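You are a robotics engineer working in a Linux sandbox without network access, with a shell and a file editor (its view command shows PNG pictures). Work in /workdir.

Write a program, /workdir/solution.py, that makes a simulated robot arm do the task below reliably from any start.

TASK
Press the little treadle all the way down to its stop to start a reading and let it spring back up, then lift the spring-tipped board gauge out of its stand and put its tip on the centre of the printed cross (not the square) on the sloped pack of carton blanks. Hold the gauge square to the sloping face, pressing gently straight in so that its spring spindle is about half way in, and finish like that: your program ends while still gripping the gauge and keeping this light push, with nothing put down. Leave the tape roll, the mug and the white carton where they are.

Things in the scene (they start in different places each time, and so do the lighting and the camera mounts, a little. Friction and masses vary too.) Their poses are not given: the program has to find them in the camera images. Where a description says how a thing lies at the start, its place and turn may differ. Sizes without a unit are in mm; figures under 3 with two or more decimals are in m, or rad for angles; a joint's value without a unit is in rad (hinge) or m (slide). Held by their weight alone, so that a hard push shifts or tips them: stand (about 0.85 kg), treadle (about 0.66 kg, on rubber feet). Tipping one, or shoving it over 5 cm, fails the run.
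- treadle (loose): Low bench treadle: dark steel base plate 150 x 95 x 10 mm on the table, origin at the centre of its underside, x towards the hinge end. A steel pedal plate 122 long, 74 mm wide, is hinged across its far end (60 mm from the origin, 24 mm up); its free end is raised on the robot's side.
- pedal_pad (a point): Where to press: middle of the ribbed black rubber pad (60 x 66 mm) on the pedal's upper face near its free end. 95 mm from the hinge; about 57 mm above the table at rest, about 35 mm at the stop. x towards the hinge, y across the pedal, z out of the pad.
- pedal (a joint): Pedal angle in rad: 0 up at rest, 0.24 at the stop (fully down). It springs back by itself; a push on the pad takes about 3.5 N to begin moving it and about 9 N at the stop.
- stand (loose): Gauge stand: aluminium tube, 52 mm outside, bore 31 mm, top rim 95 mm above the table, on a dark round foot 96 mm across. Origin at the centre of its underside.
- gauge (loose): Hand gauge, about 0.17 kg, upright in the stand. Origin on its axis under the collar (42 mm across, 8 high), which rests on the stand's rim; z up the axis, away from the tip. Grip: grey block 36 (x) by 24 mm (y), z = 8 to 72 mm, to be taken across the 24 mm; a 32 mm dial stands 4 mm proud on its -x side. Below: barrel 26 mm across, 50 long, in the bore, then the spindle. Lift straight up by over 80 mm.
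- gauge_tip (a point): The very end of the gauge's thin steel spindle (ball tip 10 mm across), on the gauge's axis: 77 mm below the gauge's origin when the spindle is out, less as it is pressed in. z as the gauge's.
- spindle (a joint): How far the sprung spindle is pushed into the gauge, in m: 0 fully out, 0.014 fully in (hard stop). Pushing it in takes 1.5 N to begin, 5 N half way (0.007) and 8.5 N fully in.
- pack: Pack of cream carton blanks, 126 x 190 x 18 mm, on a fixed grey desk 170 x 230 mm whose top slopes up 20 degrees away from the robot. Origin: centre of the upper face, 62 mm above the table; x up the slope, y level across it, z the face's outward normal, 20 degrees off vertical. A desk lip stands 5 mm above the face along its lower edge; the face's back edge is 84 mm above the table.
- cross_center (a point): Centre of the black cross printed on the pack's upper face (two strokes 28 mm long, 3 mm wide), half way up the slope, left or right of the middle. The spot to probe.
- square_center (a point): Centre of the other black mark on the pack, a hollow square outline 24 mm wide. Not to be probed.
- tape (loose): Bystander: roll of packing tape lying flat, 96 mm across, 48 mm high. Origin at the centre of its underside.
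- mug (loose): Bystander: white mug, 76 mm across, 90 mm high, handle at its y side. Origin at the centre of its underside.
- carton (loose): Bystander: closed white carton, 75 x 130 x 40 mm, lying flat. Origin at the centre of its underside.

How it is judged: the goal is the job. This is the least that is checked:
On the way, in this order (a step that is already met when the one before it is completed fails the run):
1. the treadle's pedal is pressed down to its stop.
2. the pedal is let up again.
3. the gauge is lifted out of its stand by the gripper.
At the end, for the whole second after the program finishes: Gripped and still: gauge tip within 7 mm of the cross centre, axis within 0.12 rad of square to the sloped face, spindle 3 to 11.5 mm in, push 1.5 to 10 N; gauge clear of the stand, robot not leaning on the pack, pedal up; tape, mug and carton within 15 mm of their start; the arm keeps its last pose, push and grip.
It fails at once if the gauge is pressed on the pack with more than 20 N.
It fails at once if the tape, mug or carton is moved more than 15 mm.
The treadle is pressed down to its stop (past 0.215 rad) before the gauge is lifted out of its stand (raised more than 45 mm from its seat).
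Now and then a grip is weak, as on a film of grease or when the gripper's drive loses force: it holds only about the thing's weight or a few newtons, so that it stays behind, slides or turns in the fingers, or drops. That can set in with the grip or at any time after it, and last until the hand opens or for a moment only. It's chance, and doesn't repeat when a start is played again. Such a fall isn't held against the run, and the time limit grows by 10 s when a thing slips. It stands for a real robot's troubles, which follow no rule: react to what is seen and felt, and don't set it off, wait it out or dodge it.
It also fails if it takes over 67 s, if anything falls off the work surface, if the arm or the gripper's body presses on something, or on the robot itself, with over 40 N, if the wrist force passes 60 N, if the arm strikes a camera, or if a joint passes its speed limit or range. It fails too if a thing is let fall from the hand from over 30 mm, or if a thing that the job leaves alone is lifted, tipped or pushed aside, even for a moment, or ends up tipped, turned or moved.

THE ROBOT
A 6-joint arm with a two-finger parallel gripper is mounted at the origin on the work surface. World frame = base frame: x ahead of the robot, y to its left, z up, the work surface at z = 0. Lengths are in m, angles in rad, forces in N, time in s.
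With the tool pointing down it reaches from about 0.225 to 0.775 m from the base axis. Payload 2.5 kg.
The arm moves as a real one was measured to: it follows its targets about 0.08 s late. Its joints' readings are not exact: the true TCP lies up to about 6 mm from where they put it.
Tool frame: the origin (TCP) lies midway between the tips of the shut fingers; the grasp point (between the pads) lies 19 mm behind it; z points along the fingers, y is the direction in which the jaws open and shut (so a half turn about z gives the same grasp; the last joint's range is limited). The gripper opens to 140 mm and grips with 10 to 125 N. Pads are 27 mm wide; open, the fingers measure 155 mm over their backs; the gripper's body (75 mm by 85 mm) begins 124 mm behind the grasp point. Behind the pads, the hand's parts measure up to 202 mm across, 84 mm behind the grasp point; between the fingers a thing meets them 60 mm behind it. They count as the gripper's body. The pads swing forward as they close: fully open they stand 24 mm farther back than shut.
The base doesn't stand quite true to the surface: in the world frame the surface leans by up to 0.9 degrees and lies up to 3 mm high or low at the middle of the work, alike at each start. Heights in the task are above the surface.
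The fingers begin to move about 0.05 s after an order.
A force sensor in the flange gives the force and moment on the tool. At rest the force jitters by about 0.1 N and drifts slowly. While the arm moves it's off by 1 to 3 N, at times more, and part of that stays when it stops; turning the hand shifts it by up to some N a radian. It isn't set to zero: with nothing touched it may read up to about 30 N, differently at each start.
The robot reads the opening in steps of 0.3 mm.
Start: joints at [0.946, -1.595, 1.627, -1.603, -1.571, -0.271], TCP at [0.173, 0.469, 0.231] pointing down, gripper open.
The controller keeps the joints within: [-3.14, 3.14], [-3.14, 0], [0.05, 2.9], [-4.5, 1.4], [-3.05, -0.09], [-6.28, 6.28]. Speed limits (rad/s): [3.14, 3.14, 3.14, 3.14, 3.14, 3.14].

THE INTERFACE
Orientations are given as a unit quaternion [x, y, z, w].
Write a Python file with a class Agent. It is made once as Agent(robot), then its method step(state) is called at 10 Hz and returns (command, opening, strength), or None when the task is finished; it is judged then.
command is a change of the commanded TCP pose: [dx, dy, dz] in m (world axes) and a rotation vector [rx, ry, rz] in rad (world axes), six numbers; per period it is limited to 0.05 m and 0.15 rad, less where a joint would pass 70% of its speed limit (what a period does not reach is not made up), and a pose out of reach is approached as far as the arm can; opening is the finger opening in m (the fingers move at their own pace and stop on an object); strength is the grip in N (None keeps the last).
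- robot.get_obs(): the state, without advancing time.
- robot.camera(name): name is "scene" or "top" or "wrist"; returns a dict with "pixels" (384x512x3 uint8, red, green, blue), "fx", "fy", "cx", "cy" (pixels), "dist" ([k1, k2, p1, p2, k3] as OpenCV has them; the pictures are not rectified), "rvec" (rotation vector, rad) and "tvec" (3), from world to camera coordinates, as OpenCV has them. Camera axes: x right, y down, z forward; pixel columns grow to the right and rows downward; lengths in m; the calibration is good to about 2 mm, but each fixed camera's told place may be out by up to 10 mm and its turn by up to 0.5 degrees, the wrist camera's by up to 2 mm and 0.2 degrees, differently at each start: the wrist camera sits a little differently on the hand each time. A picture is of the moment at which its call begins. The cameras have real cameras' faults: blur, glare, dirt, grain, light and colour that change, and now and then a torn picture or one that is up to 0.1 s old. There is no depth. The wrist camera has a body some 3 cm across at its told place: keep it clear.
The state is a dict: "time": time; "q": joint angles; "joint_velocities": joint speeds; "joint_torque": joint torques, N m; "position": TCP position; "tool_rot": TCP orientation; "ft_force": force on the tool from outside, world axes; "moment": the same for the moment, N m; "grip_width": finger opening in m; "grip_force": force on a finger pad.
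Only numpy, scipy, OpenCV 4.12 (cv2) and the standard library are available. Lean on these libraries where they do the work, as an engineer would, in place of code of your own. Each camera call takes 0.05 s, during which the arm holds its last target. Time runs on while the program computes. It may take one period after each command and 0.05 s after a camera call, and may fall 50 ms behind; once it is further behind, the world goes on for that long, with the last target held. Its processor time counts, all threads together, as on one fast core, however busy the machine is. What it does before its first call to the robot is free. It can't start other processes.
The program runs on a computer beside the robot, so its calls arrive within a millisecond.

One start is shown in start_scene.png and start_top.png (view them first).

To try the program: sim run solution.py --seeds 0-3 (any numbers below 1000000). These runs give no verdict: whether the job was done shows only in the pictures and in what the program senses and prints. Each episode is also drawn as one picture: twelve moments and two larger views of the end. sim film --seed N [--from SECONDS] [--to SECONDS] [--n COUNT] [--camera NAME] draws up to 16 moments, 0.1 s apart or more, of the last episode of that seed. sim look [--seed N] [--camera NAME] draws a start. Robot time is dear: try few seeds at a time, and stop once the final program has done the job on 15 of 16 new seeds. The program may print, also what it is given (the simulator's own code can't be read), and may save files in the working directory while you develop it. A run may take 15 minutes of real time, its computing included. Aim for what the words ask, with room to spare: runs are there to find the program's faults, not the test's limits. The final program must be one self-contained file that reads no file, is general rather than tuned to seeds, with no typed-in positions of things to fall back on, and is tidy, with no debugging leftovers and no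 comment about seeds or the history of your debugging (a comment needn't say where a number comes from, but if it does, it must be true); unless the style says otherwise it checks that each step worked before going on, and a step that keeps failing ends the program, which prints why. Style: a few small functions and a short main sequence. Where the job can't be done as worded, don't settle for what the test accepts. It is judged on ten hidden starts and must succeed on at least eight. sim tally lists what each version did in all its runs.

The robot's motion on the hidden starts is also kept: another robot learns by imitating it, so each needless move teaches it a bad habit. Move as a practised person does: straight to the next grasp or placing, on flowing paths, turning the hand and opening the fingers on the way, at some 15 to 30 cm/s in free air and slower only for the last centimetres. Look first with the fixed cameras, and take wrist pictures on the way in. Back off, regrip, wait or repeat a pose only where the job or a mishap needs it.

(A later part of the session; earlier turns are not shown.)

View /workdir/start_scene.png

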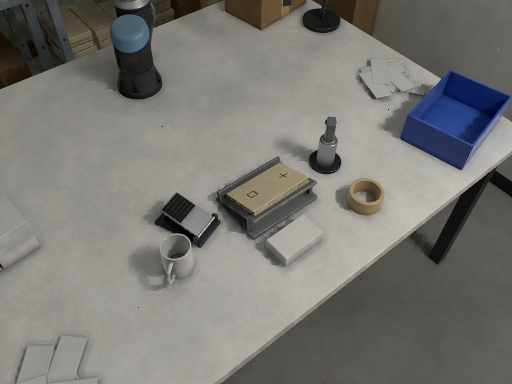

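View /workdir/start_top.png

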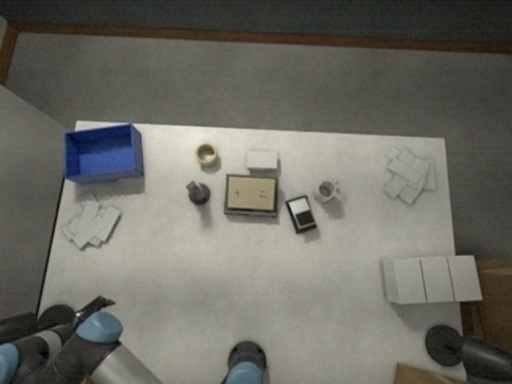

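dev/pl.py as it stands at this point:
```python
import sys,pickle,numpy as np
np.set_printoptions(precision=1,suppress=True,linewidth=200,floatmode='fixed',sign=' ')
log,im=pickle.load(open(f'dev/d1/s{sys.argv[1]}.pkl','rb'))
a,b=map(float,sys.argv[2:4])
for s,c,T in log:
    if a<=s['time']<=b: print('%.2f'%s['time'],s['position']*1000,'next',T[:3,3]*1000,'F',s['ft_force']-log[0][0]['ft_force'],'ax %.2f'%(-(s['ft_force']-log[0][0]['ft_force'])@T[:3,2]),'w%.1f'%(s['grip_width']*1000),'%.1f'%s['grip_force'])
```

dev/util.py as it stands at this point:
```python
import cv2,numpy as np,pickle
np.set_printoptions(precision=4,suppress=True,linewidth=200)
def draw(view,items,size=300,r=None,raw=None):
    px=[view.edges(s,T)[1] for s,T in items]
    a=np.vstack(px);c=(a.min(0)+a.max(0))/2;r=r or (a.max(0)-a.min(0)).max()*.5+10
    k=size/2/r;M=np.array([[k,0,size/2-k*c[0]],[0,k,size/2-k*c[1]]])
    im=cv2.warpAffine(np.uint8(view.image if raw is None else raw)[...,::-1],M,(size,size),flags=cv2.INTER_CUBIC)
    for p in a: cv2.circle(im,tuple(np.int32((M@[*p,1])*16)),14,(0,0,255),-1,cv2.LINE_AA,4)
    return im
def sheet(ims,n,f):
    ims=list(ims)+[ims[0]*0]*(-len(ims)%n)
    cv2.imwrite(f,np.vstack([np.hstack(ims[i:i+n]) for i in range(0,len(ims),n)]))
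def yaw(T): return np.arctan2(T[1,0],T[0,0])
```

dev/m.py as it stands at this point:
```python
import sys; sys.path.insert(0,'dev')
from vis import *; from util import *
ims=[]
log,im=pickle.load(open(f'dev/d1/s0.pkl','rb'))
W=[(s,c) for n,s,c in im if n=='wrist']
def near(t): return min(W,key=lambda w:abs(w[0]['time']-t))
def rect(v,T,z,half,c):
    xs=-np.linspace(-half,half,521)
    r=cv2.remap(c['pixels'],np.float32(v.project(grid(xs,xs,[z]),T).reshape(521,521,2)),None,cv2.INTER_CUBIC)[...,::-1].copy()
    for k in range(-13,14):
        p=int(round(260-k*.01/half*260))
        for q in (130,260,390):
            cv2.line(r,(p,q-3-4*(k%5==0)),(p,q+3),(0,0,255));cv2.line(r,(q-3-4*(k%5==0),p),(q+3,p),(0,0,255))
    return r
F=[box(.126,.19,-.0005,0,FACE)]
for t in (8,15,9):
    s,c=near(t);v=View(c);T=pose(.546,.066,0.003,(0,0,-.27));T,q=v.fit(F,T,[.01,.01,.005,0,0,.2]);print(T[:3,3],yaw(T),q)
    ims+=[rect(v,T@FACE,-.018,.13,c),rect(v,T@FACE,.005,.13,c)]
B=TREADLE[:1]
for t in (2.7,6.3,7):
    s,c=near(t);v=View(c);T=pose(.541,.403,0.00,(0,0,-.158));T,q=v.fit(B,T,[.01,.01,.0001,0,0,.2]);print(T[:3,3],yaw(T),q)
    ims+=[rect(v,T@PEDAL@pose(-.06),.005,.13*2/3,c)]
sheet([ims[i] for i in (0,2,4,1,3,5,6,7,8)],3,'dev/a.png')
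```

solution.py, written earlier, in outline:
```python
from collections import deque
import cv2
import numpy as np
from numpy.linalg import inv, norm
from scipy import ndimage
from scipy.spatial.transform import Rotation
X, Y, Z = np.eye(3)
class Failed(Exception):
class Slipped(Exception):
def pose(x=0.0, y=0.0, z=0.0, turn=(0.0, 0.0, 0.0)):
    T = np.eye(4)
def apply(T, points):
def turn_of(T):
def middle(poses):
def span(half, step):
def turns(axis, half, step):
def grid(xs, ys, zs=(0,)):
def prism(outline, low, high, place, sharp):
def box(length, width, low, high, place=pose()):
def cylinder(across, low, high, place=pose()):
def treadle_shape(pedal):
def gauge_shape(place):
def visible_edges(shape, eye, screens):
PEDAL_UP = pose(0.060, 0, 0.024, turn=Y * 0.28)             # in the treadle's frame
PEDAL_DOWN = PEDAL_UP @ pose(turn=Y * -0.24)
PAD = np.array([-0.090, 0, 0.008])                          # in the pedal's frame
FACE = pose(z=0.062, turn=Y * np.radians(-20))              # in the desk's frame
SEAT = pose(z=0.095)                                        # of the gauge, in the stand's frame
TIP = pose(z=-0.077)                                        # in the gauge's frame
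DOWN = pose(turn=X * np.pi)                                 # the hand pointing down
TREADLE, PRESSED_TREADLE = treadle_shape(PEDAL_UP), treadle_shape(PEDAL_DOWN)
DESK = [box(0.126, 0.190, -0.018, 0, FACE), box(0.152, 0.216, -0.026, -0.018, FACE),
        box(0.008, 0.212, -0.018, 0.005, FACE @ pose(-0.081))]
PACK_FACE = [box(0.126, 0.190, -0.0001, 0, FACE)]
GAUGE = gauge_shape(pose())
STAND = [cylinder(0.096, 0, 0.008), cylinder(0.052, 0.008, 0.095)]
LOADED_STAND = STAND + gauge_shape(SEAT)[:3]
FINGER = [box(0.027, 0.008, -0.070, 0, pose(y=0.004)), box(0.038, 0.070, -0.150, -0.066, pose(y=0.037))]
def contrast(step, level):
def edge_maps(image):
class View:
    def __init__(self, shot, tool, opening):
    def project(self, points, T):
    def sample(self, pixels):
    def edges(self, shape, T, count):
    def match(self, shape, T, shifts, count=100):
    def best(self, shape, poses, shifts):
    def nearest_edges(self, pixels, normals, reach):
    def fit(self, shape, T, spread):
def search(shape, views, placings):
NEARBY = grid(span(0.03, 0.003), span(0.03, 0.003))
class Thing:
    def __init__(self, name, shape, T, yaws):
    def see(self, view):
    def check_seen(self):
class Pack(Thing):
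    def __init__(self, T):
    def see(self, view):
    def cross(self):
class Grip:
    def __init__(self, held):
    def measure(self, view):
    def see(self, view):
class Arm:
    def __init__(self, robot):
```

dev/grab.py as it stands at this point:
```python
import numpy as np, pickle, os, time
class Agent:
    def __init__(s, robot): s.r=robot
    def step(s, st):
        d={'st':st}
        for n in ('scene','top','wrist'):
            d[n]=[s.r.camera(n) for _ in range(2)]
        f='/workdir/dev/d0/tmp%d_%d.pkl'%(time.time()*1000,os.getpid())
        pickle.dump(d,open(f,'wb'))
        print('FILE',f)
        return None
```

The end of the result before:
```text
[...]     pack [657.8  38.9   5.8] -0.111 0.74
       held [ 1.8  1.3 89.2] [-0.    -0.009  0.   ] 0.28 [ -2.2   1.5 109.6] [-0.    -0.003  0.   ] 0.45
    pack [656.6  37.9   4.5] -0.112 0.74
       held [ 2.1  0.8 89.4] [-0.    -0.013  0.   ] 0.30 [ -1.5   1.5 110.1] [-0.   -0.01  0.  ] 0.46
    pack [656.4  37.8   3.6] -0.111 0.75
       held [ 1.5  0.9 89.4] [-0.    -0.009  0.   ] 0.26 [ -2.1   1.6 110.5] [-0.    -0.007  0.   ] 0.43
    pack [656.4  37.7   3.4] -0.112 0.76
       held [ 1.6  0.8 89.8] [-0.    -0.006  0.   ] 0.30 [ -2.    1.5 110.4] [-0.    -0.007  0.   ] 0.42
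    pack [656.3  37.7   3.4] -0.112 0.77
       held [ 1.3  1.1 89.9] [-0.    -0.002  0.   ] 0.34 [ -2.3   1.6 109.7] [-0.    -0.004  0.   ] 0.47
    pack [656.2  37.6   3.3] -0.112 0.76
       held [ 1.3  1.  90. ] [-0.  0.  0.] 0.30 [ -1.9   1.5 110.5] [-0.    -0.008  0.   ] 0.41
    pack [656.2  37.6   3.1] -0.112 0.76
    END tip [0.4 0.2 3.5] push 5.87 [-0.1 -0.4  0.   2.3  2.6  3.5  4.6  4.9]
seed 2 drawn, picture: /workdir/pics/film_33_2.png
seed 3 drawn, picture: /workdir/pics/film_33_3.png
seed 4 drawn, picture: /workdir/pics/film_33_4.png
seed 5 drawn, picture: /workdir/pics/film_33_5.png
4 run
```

```bash
cd /workdir; python3 dev/pl.py 2 10 17 | cut -c1-5,60-; python3 dev/pl.py 5 10 17 | cut -c1-30,60-; cat > dev/lib.py <<'E'
import sys; sys.path.insert(0,'/workdir'); sys.path.insert(0,'/workdir/dev')
from solution import *; from util import sheet,yaw,pickle
def tool_of(s): return pose(*s['position'],turn=Rotation.from_quat(s['tool_rot']).as_rotvec())
def load(sd):
    log,im=pickle.load(open(f'/workdir/dev/d1/s{sd}.pkl','rb')); return log,im
def mk(s,c):
    v=View(c,tool_of(s),s['grip_width']); v.raw=c['pixels']; v.t=s['time']; return v
def draw(view,items,size=400,r=None,c=None,gain=True):
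    px=[view.edges(s,T,150)[1] for s,T in items]
    if c is None: a=np.vstack(px);c=(a.min(0)+a.max(0))/2;r=r or (a.max(0)-a.min(0)).max()*.5+10
    k=size/2/r;M=np.array([[k,0,size/2-k*c[0]],[0,k,size/2-k*c[1]]])
    im=cv2.warpAffine(view.raw[...,::-1],M,(size,size),flags=cv2.INTER_CUBIC)
    if gain: im=np.uint8(255*np.clip(im/np.percentile(im,98),0,1)**.7)
    for a,col in zip(px,[(0,0,255),(255,100,0),(0,200,0)]):
      for p in a: cv2.circle(im,tuple(np.int32((M@[*p,1])*16)),16,col,-1,cv2.LINE_AA,4)
    cv2.putText(im,'%.1f'%view.t,(3,14),0,.5,(0,0,255))
    return im
E
cat > dev/m.py <<'E'
from lib import *
ims=[]
for sd in (2,3,4,5):
    log,im=load(sd)
    W=[(s,c) for n,s,c in im if n=='wrist' and .02<s['grip_width']<.03]
    for i in (0,4,-5,-1):
        v=mk(*W[i]); ims.append(draw(v,[(GAUGE,v.tool@pose(z=.013)@DOWN)] if i in(0,-5) else [],450,42,(272,222)))
sheet(ims,4,'dev/a.png')
E
python3 dev/m.py
```

View /workdir/dev/a.png

```text
10.03[-1.5  0.2 -3.1] ax -3.07 w23.4 62.4
10.13[-0.7 -2.3 -2.8] ax -2.78 w23.4 62.4
10.28[-0.9 -1.4 -4.5] ax -4.48 w23.4 62.4
10.38[-1.5 -0.5 -1.7] ax -1.67 w23.4 62.5
10.53[-0.7 -1.8 -4.1] ax -4.14 w23.4 62.4
10.63[-0.1 -2.2 -3.2] ax -3.24 w23.4 62.4
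10.78[-0.6 -3.8 -2.4] ax -2.38 w23.4 62.4
10.88[-1.4 -3.6 -0.1] ax -0.09 w23.4 62.4
11.03[-0.4 -3.6 -1.6] ax -1.59 w23.4 62.5
11.13[-1.4 -0.7 -2.2] ax -1.97 w23.4 62.5
11.28[-1.9 -3.1 -0.5] ax -0.30 w23.4 62.6
11.38[-1.1 -3.4 -2.7] ax -2.60 w23.4 62.6
11.53[ 0.1 -3.5 -1.4] ax -1.62 w23.4 62.6
11.63[-1.2 -1.0 -2.9] ax -2.49 w23.4 62.6
11.78.2 -3.9  0.1] ax -0.17 w23.4 62.6
11.88-1.9 -1.5] ax -1.30 w23.4 62.6
11.98 0.2 -0.3] ax 0.54 w23.4 62.6
12.13-1.1 -1.7] ax -1.42 w23.4 62.6
12.23-1.2 -0.9] ax -0.97 w23.4 62.6
12.38-0.9 -0.3] ax 0.30 w23.4 62.6
12.48-2.1 -2.2] ax -1.90 w23.4 62.6
12.63-2.0 -0.6] ax -0.06 w23.4 62.6
12.73-1.2 -1.5] ax -1.38 w23.4 62.6
12.88-0.5 -1.1] ax -0.59 w23.4 62.6
12.98-1.5 -1.6] ax -1.27 w23.4 62.6
13.08-1.2 -1.7] ax -1.38 w23.4 62.6
13.18-1.5 -1.8] ax -1.30 w23.4 62.6
13.28-0.2 -1.3] ax -0.90 w23.4 62.6
13.38-1.8 -1.7] ax -1.25 w23.4 62.6
13.48-1.1  0.7] ax 1.53 w23.4 62.9
13.58-1.2  0.6] ax 1.48 w23.4 63.0
13.68-0.5  1.1] ax 1.70 w23.4 63.0
13.78-0.7  1.1] ax 1.82 w23.4 63.1
13.88-0.5  2.0] ax 2.85 w23.4 63.2
13.98-0.1  2.1] ax 3.13 w23.4 63.3
14.08-0.3  2.7] ax 3.84 w23.4 63.3
14.18-0.3  3.3] ax 4.15 w23.4 63.4
14.28-0.2  3.1] ax 4.07 w23.4 63.4
14.38-0.1  3.4] ax 4.39 w23.4 63.4
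14.48 0.0  3.3] ax 4.33 w23.4 63.4
10.04 [ 588.7  259.8  200.8] n[ 2.6 -3.5  2.3] ax 2.28 w65.1 0.0
10.19 [ 588.6  260.2  184.7] n[ 3.7 -2.8  2.1] ax 2.12 w65.1 0.0
10.29 [ 588.3  260.6  171.1] n[ 2.3 -3.4 -1.3] ax -1.31 w65.1 0.0
10.44 [ 588.2  261.0  158.7] n[ 2.6 -1.6  2.0] ax 1.97 w65.1 0.0
10.54 [ 588.0  261.3  149.0] n[ 3.6 -3.3  0.2] ax 0.21 w65.1 0.0
10.69 [ 588.0  261.5  139.3] n[ 3.1 -2.5  0.7] ax 0.71 w65.1 0.0
10.79 [ 588.0  261.5  131.3] n[ 3.7 -2.1  0.1] ax 0.11 w65.1 0.0
10.94 [ 588.0  261.5  121.3] n[ 3.8 -3.0  1.0] ax 1.03 w65.1 0.0
11.04 [ 587.8  261.4  113.9] n[ 3.5 -2.5  1.2] ax 1.20 w65.1 0.0
11.14 [ 587.7  261.3  108.5] n[ 3.9 -2.0 -0.0] ax -0.04 w65.1 0.0
11.24 [ 587.7  261.3  105.6] n[ 4.1 -2.7 -0.2] ax -0.21 w55.0 0.0
11.34 [ 587.6  261.3  104.8] n[ 3.8 -2.7 -0.2] ax -0.19 w30.0 0.0
11.44 [ 587.8  261.3  104.9] n[ 3.4 -2.4  1.9] ax 1.95 w23.4 58.8
11.54 [ 587.8  261.3  104.9] n[ 3.2 -2.5  1.6] ax 1.57 w23.4 58.8
11.64 [ 587.4  261.2  106.1] n[ 2.9 -2.5 -1.6] ax -1.64 w23.6 25.1
11.74 [ 587.4  261.2  112.2] n[ 2.9 -3.6 -3.2] ax -3.20 w23.9 13.1
11.89 [ 587.4  261.2  124.0] n[ 4.2 -3.2 -3.6] ax -3.63 w22.8 64.4
11.99 [ 587.5  261.2  139.5] n[ 4.9 -2.1 -3.2] ax -3.21 w22.8 64.5
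12.14 [ 587.4  261.3  160.4] n[ 3.9 -1.6 -3.5] ax -3.54 w22.8 64.4
12.24 [ 587.7  261.3  179.3] n[ 3.7 -3.0 -1.0] ax -1.06 w22.8 64.5
12.39 [ 588.0  259.1  198.5] n[ 4.1 -2.8 -3.2] ax -3.38 w22.8 64.5
12.49 [ 589.5  250.3  209.7] n[ 3.1 -1.5 -0.9] ax -1.13 w22.8 64.5
12.64 [ 592.0  233.5  216.8] n[ 4.5 -2.0 -2.8] ax -3.42 w22.8 64.5
12.74 [ 595.5  211.2  216.8] n[ 3.8 -0.4 -1.1] ax -1.87 w22.8 64.5
12.89 [ 599.5  181.6  213.3] n[ 3.2 -1.0 -1.5] ax -2.23 w22.8 64.5
12.99 [ 603.4  154.8  209.4] n[ 0.4 -1.8 -2.3] ax -2.41 w22.8 64.5
13.14 [ 607.3  126.5  206.0] n[ 1.6  0.5 -1.2] ax -1.62 w22.8 64.5
13.24 [ 610.3  107.4  203.0] n[ 1.8 -2.4 -2.3] ax -2.86 w22.8 64.5
13.34 [ 613.3   93.5  198.7] n[ 1.3 -2.5 -1.4] ax -1.82 w22.8 64.5
13.49 [ 616.4   86.1  192.8] n[ 1.4 -2.5 -0.4] ax -0.89 w22.8 64.5
13.59 [ 619.2   84.8  185.7] n[ 1.4 -1.9  0.0] ax -0.54 w22.8 64.5
13.74 [ 622.4   83.9  176.4] n[ 2.1 -3.6 -0.7] ax -1.52 w22.8 64.5
13.84 [ 624.3   83.1  169.9] n[ 1.9 -3.1 -0.8] ax -1.54 w22.8 64.5
13.94 [ 625.7   82.3  164.7] n[ 1.5 -2.8 -1.3] ax -1.83 w22.8 64.5
14.09 [ 626.7   81.7  161.0] n[ 1.2 -2.8 -0.9] ax -1.34 w22.8 64.5
14.19 [ 627.3   81.5  159.1] n[ 0.4 -1.7  1.3] ax 1.01 w22.8 64.7
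14.34 [ 628.2   81.4  156.8] n[-0.4 -2.1  1.4] ax 1.35 w22.8 64.9
14.44 [ 628.8   81.3  154.8] n[-0.3 -2.1  2.4] ax 2.32 w22.8 64.9
14.59 [ 629.3   81.2  153.4] n[-0.8 -1.5  3.4] ax 3.42 w22.8 65.0
14.69 [ 629.5   81.1  152.6] n[-0.4 -1.9  3.9] ax 3.68 w22.8 65.1
14.79 [ 629.6   81.1  152.3] n[-0.8 -2.0  4.4] ax 4.38 w22.8 65.2
14.89 [ 629.5   81.1  152.4] n[-0.5 -1.9  4.9] ax 4.67 w22.8 65.2
14.99 [ 629.5   81.1  152.4] n[-0.6 -1.5  4.8] ax 4.70 w22.8 65.1
```

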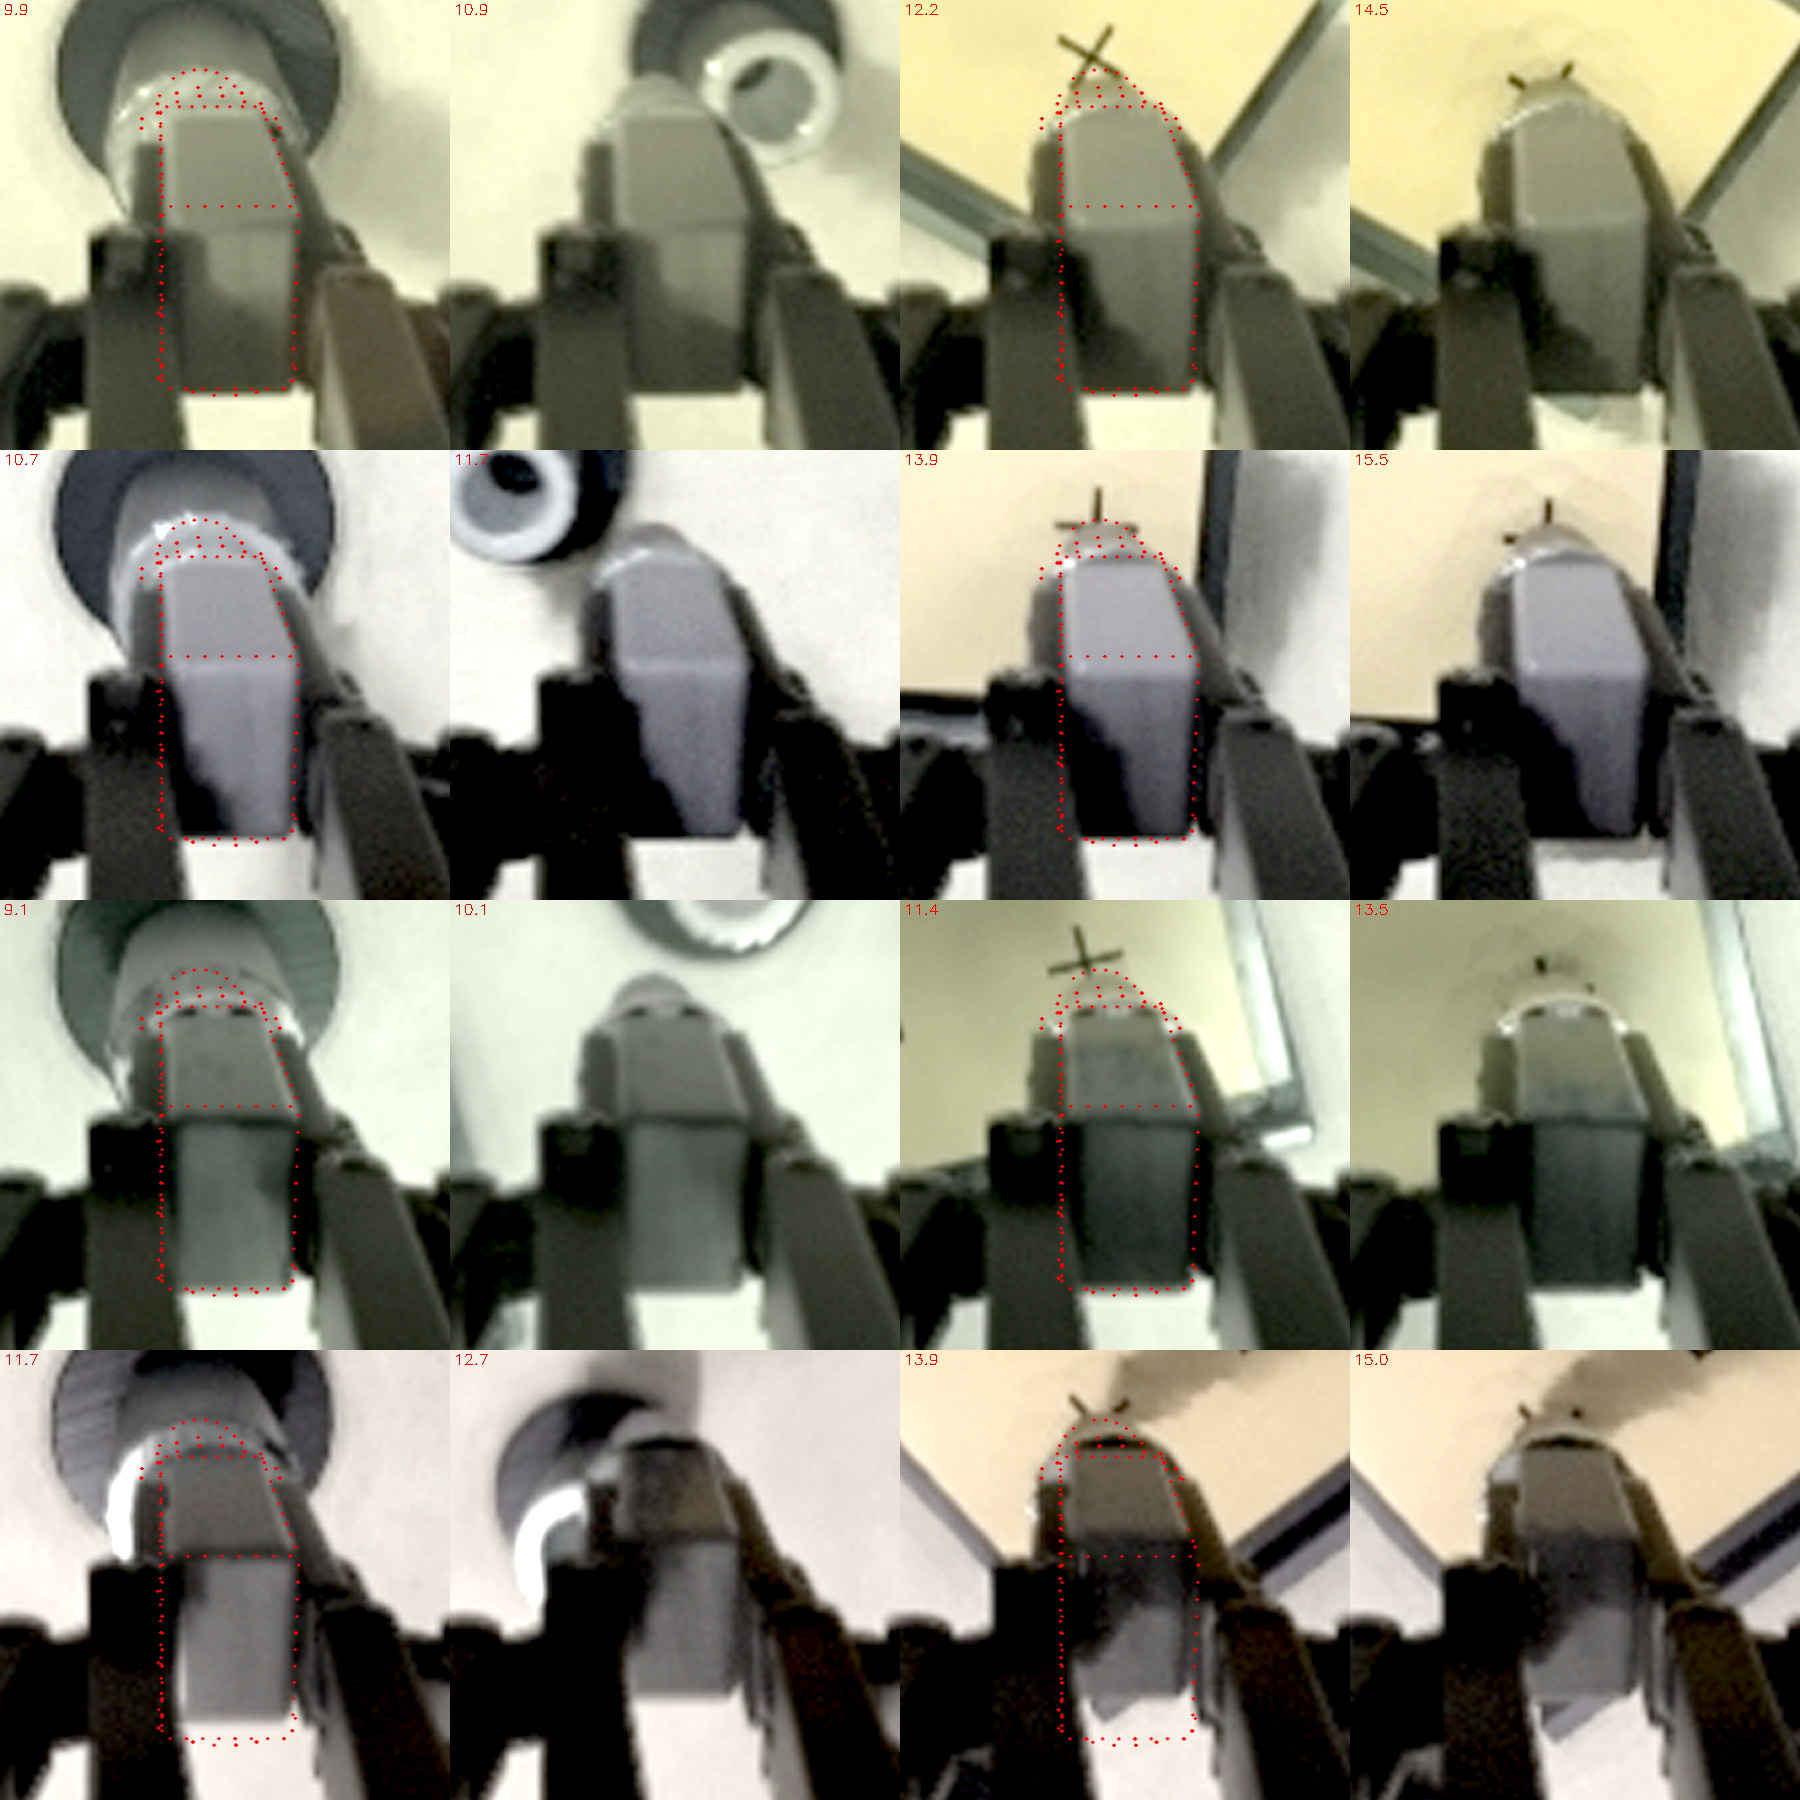

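```bash
cd /workdir; cat > dev/m.py <<'E'
from lib import *
import solution
def mkg(s,c,g):
    v=mk(s,c); v.image=cv2.GaussianBlur(np.float32((c['pixels']/255.)**g*255),(0,0),.6); return v
init={0:((.541,.403,-.158),(.546,.066,-.27),(.4425,-.286,0)),1:((.590,-.275,-.29),(.645,.055,.29),(.579,.341,.357)),2:((.493,.2485,-.69),(.5975,-.0375,-.228),(.582,-.3755,.3)),3:((.4365,-.223,-.18),(.522,.0285,.07),(.5447,.3846,.1)),4:((.533,.3295,.457),(.5585,-.0795,-.233),(.612,-.358,-.475)),5:((.5,-.411,-.2),(.656,.0376,-.112),(.5877,.2612,-.81))}
for sd in range(6):
    log,im=load(sd); W=[(s,c) for n,s,c in im if n=='wrist']
    zmin=min(s['position'][2] for s,_,_ in log); tmin=[s['time'] for s,_,_ in log if s['position'][2]==zmin][0]
    tg=[s['time'] for s,_,_ in log if s['grip_force']>40][0]
    print(sd,'stop z',round(zmin*1000,1),'-> table',round(zmin*1000-35.5+.4,1))
    for g in (1,1.5,2.2):
        o=''
        for sh,p,ws in ((TREADLE,init[sd][0],[w for w in W if w[0]['time']<tmin][-3:]),(LOADED_STAND,init[sd][2],[w for w in W if w[0]['time']<tg][-3:]),(STAND,init[sd][2],[w for w in W if w[0]['time']<tg][-3:]),(PACK_FACE,init[sd][1],[w for w in W if w[0]['time']>tg][-3:])):
            z=[]
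            for w in ws:
                v=mkg(*w,g);T=pose(p[0],p[1],0,Z*p[2])
                for _ in range(2): T,q=v.fit(sh,T,[.01,.01,.01,0,0,.2])
                z.append(T[2,3]*1000)
            o+='  %s q%.2f'%(np.round(z,1),q)
        print('   g',g,o)
E
python3 dev/m.py
```

```text
0 stop z 35.9 -> table 0.8
   g 1   [-2.4 -5.  -1.6] q0.59  [0.4 1.8 1.9] q0.51  [5.4 4.6 4.3] q0.57  [4.  3.8 3.7] q0.69
   g 1.5   [-2.1 -3.2 -1.1] q0.59  [0.9 2.3 2.2] q0.53  [6.5 5.3 5. ] q0.58  [3.6 3.5 3.5] q0.74
   g 2.2   [-1.  -1.3  1.9] q0.60  [1.7 2.8 2.9] q0.52  [8.2 6.5 5.6] q0.57  [3.1 3.3 3.2] q0.77
1 stop z 37.8 -> table 2.7
   g 1   [-0.2 -0.2  0.2] q0.70  [-1.   0.   0.1] q0.48  [3.9 3.8 4.2] q0.49  [2.8 1.7 1.4] q0.75
   g 1.5   [1.2 2.3 0.8] q0.57  [0.6 1.5 1.1] q0.43  [5.3 4.6 4.6] q0.40  [2.2 1.2 1.1] q0.79
   g 2.2   [4.8 5.4 3.8] q0.38  [2.4 4.  3.8] q0.34  [6.1 7.7 6. ] q0.28  [1.4 0.8 0.6] q0.79
2 stop z 36.6 -> table 1.5
   g 1   [-2.5 -1.  -1.2] q0.60  [-2.6 -2.1 -0.8] q0.47  [5.  5.9 4.8] q0.54  [3.6 3.4 3.4] q0.75
   g 1.5   [-1.3 -0.   0.6] q0.62  [-0.8 -1.1 -0. ] q0.46  [6.7 7.6 5.6] q0.52  [3.1 3.  3. ] q0.76
   g 2.2   [3.3 1.9 3.4] q0.56  [0.5 0.6 1.7] q0.40  [8.9 9.6 8.3] q0.45  [2.3 2.4 2.4] q0.74
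3 stop z 38.6 -> table 3.5
   g 1   [ 1.1 -0.2  0.9] q0.66  [ 0.5 -1.1 -0.2] q0.52  [2.3 3.  2.8] q0.61  [4.4 4.4 4.4] q0.74
   g 1.5   [1.8 1.4 0.7] q0.62  [ 1.9 -0.5  0.6] q0.49  [4.4 4.2 4.1] q0.57  [4.  3.9 4. ] q0.74
   g 2.2   [ 2.4  3.8 -0. ] q0.50  [3.9 1.3 1.9] q0.42  [7.4 6.6 5.9] q0.47  [3.6 3.6 3.5] q0.70
4 stop z 36.0 -> table 0.9
   g 1   [-3.8 -5.3 -5.2] q0.74  [-1.8 -1.6 -1.5] q0.53  [2.6 3.4 4.4] q0.52  [1.7 1.6 1.6] q0.68
   g 1.5   [-1.6 -3.6 -4.8] q0.69  [-0.1 -0.7 -0.2] q0.51  [4.3 3.8 5.3] q0.48  [1.4 1.3 1.4] q0.69
   g 2.2   [ 3.8 -1.  -4.2] q0.55  [0.8 1.5 1. ] q0.43  [7.3 6.6 7.1] q0.38  [1.  1.  1.1] q0.65
5 stop z 38.9 -> table 3.8
   g 1   [13.6  1.8  0.8] q0.65  [-3.2 -2.9 -2.8] q0.52  [3.6 2.1 1.5] q0.51  [3.3 3.  3.2] q0.76
   g 1.5   [14.4  4.8  2.4] q0.52  [-1.7 -1.1 -0.9] q0.50  [4.3 3.6 2. ] q0.44  [2.7 2.4 2.6] q0.77
   g 2.2   [14.4  7.6  6.7] q0.33  [1.4 3.4 1.2] q0.41  [5.6 6.9 3.7] q0.31  [2.  1.6 1.8] q0.72
```

```bash
cd /workdir; cat > dev/m.py <<'E'
from lib import *
init={0:((.541,.403,-.158),.8,(.4425,-.286,0),2.5),1:((.590,-.275,-.29),2.7,(.579,.341,.357),1.5),2:((.493,.2485,-.69),1.5,(.582,-.3755,.3),3.5),3:((.4365,-.223,-.18),3.5,(.5447,.3846,.1),.9),4:((.533,.3295,.457),.9,(.612,-.358,-.475),-.7),5:((.5,-.411,-.2),3.8,(.5877,.2612,-.81),0)}
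G=[];H=[];TR=[]
for sd in range(6):
    log,im=load(sd); W=[(s,c) for n,s,c in im if n=='wrist']
    zmin=min(s['position'][2] for s,_,_ in log); tmin=[s['time'] for s,_,_ in log if s['position'][2]==zmin][0]
    tg=[s['time'] for s,_,_ in log if s['grip_force']>40][0]
    p=init[sd][2]
    G+=[(mk(*w),pose(p[0],p[1],init[sd][3]/1000,Z*p[2])) for w in [w for w in W if w[0]['time']<tg][-6:]]
    p=init[sd][0]
    TR+=[(mk(*w),pose(p[0],p[1],init[sd][1]/1000,Z*p[2])) for w in [w for w in W if w[0]['time']<tmin][-3:]]
    if sd in (0,2,3,4): H+=[(v,v.tool@pose(z=.0125-init[sd][3]/2000)@DOWN) for v in [mk(*w) for w in [w for w in W if w[0]['time']>tg+1.2][::2]]]
def gs(p,place): return [box(p['L'],p['W'],.008,p['top'],place),cylinder(p['col'],0,p['colh'],place),cylinder(p['dial'],-p['dx'],-.016,place@pose(z=p['dz'],turn=Y*np.pi/2)),cylinder(p['bar'],-p['bl'],0,place),cylinder(.008,-.077,-.05,place)]
def score(p):
    sh=[cylinder(p['foot'],0,p['fh']),cylinder(p['tube'],p['fh'],.095)]+gs(p,SEAT)[:3]; g=gs(p,pose())
    return np.mean([v.fit(sh,T,[.01,.01,.001,0,0,.2])[1] for v,T in G]),np.mean([v.fit(g,T,[.003,.003,.001,0,.003,0])[1] for v,T in H])
p=dict(L=.036,W=.024,top=.072,col=.042,colh=.008,dial=.032,dx=.022,dz=.052,bar=.026,bl=.05,foot=.096,fh=.008,tube=.052)
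print(score(p))
for k in ['L','W','dz','top','fh','foot','tube','col','colh','dial','dx','bar','bl','L','W']:
    st=.003 if k in('dz','bl') else .001 if k!='fh' else .002
    vals=p[k]+st*np.arange(-3,3); sc=np.array([score({**p,k:x}) for x in vals]); p[k]=vals[sc.sum(1).argmax()]
    print(k,vals,sc.T.round(3).tolist(),flush=True)
print(p)
def ts(p):
    pe=pose(.06,0,.024,Y*p['a'])
    return [box(p['L'],p['W'],0,p['h']),box(.122,p['pw'],-.002,.004,pe@pose(-.061)),box(p['pl'],p['pd'],.004,.008,pe@pose(-p['c']))]
p=dict(L=.15,W=.095,h=.01,pw=.074,pl=.06,pd=.066,c=.09,a=.28)
for k in p:
    vals=p[k]+(.01 if k=='a' else .001)*np.arange(-3,4); sc=[]
    for x in vals:
        sh=ts({**p,k:x}); sc.append(np.mean([v.fit(sh,T,[.01,.01,.0005,0,0,.2])[1] for v,T in TR]))
    p[k]=vals[np.argmax(sc)];print(k,vals,np.round(sc,3))
E
time python3 dev/m.py
```

```text
(np.float64(0.49975093205539195), np.float64(0.36129226354640703))
L [0.033 0.034 0.035 0.036 0.037 0.038] [[0.502, 0.501, 0.502, 0.5, 0.501, 0.496], [0.366, 0.361, 0.363, 0.361, 0.361, 0.352]]
W [0.021 0.022 0.023 0.024 0.025 0.026] [[0.492, 0.497, 0.503, 0.502, 0.497, 0.488], [0.376, 0.389, 0.382, 0.366, 0.361, 0.36]]
dz [0.043 0.046 0.049 0.052 0.055 0.058] [[0.507, 0.511, 0.509, 0.497, 0.491, 0.482], [0.399, 0.399, 0.412, 0.389, 0.383, 0.373]]
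top [0.069 0.07  0.071 0.072 0.073 0.074] [[0.5, 0.501, 0.503, 0.509, 0.51, 0.514], [0.384, 0.386, 0.398, 0.412, 0.415, 0.401]]
fh [0.002 0.004 0.006 0.008 0.01  0.012] [[0.5, 0.505, 0.511, 0.51, 0.515, 0.514], [0.415, 0.415, 0.415, 0.415, 0.415, 0.415]]
foot [0.093 0.094 0.095 0.096 0.097 0.098] [[0.453, 0.478, 0.501, 0.515, 0.521, 0.515], [0.415, 0.415, 0.415, 0.415, 0.415, 0.415]]
tube [0.049 0.05  0.051 0.052 0.053 0.054] [[0.509, 0.519, 0.525, 0.521, 0.508, 0.493], [0.415, 0.415, 0.415, 0.415, 0.415, 0.415]]
col [0.039 0.04  0.041 0.042 0.043 0.044] [[0.523, 0.524, 0.525, 0.525, 0.519, 0.516], [0.417, 0.413, 0.416, 0.415, 0.416, 0.407]]
colh [0.005 0.006 0.007 0.008 0.009 0.01 ] [[0.527, 0.526, 0.525, 0.525, 0.529, 0.528], [0.418, 0.418, 0.417, 0.416, 0.411, 0.411]]
dial [0.029 0.03  0.031 0.032 0.033 0.034] [[0.524, 0.526, 0.53, 0.527, 0.523, 0.517], [0.4, 0.403, 0.414, 0.418, 0.414, 0.42]]
dx [0.019 0.02  0.021 0.022 0.023 0.024] [[0.518, 0.521, 0.529, 0.527, 0.516, 0.506], [0.399, 0.397, 0.398, 0.418, 0.402, 0.394]]
bar [0.023 0.024 0.025 0.026 0.027 0.028] [[0.527, 0.527, 0.527, 0.527, 0.527, 0.527], [0.412, 0.413, 0.423, 0.418, 0.414, 0.409]]
bl [0.041 0.044 0.047 0.05  0.053 0.056] [[0.527, 0.527, 0.527, 0.527, 0.527, 0.527], [0.403, 0.411, 0.414, 0.423, 0.416, 0.414]]
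L [0.03  0.031 0.032 0.033 0.034 0.035] [[0.513, 0.518, 0.522, 0.527, 0.524, 0.523], [0.377, 0.393, 0.404, 0.423, 0.407, 0.408]]
W [0.019 0.02  0.021 0.022 0.023 0.024] [[0.504, 0.511, 0.52, 0.527, 0.53, 0.528], [0.382, 0.392, 0.412, 0.423, 0.408, 0.394]]
{'L': np.float64(0.032999999999999995), 'W': np.float64(0.022), 'top': np.float64(0.073), 'col': np.float64(0.041), 'colh': np.float64(0.005), 'dial': np.float64(0.032), 'dx': np.float64(0.022), 'dz': np.float64(0.048999999999999995), 'bar': np.float64(0.024999999999999998), 'bl': np.float64(0.05), 'foot': np.float64(0.097), 'fh': np.float64(0.01), 'tube': np.float64(0.051)}
L [0.147 0.148 0.149 0.15  0.151 0.152 0.153] [0.623 0.623 0.615 0.604 0.594 0.582 0.57 ]
W [0.092 0.093 0.094 0.095 0.096 0.097 0.098] [0.57  0.6   0.619 0.623 0.613 0.59  0.558]
h [0.007 0.008 0.009 0.01  0.011 0.012 0.013] [0.615 0.62  0.621 0.623 0.622 0.618 0.613]
pw [0.071 0.072 0.073 0.074 0.075 0.076 0.077] [0.601 0.62  0.629 0.623 0.608 0.59  0.575]
pl [0.057 0.058 0.059 0.06  0.061 0.062 0.063] [0.604 0.616 0.625 0.629 0.626 0.621 0.617]
pd [0.063 0.064 0.065 0.066 0.067 0.068 0.069] [0.605 0.622 0.629 0.629 0.616 0.602 0.593]
c [0.087 0.088 0.089 0.09  0.091 0.092 0.093] [0.6   0.624 0.634 0.629 0.61  0.593 0.593]
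a [0.25 0.26 0.27 0.28 0.29 0.3  0.31] [0.632 0.634 0.634 0.634 0.627 0.624 0.618]

real	1m2.582s
user	1m1.362s
sys	0m1.952s
```

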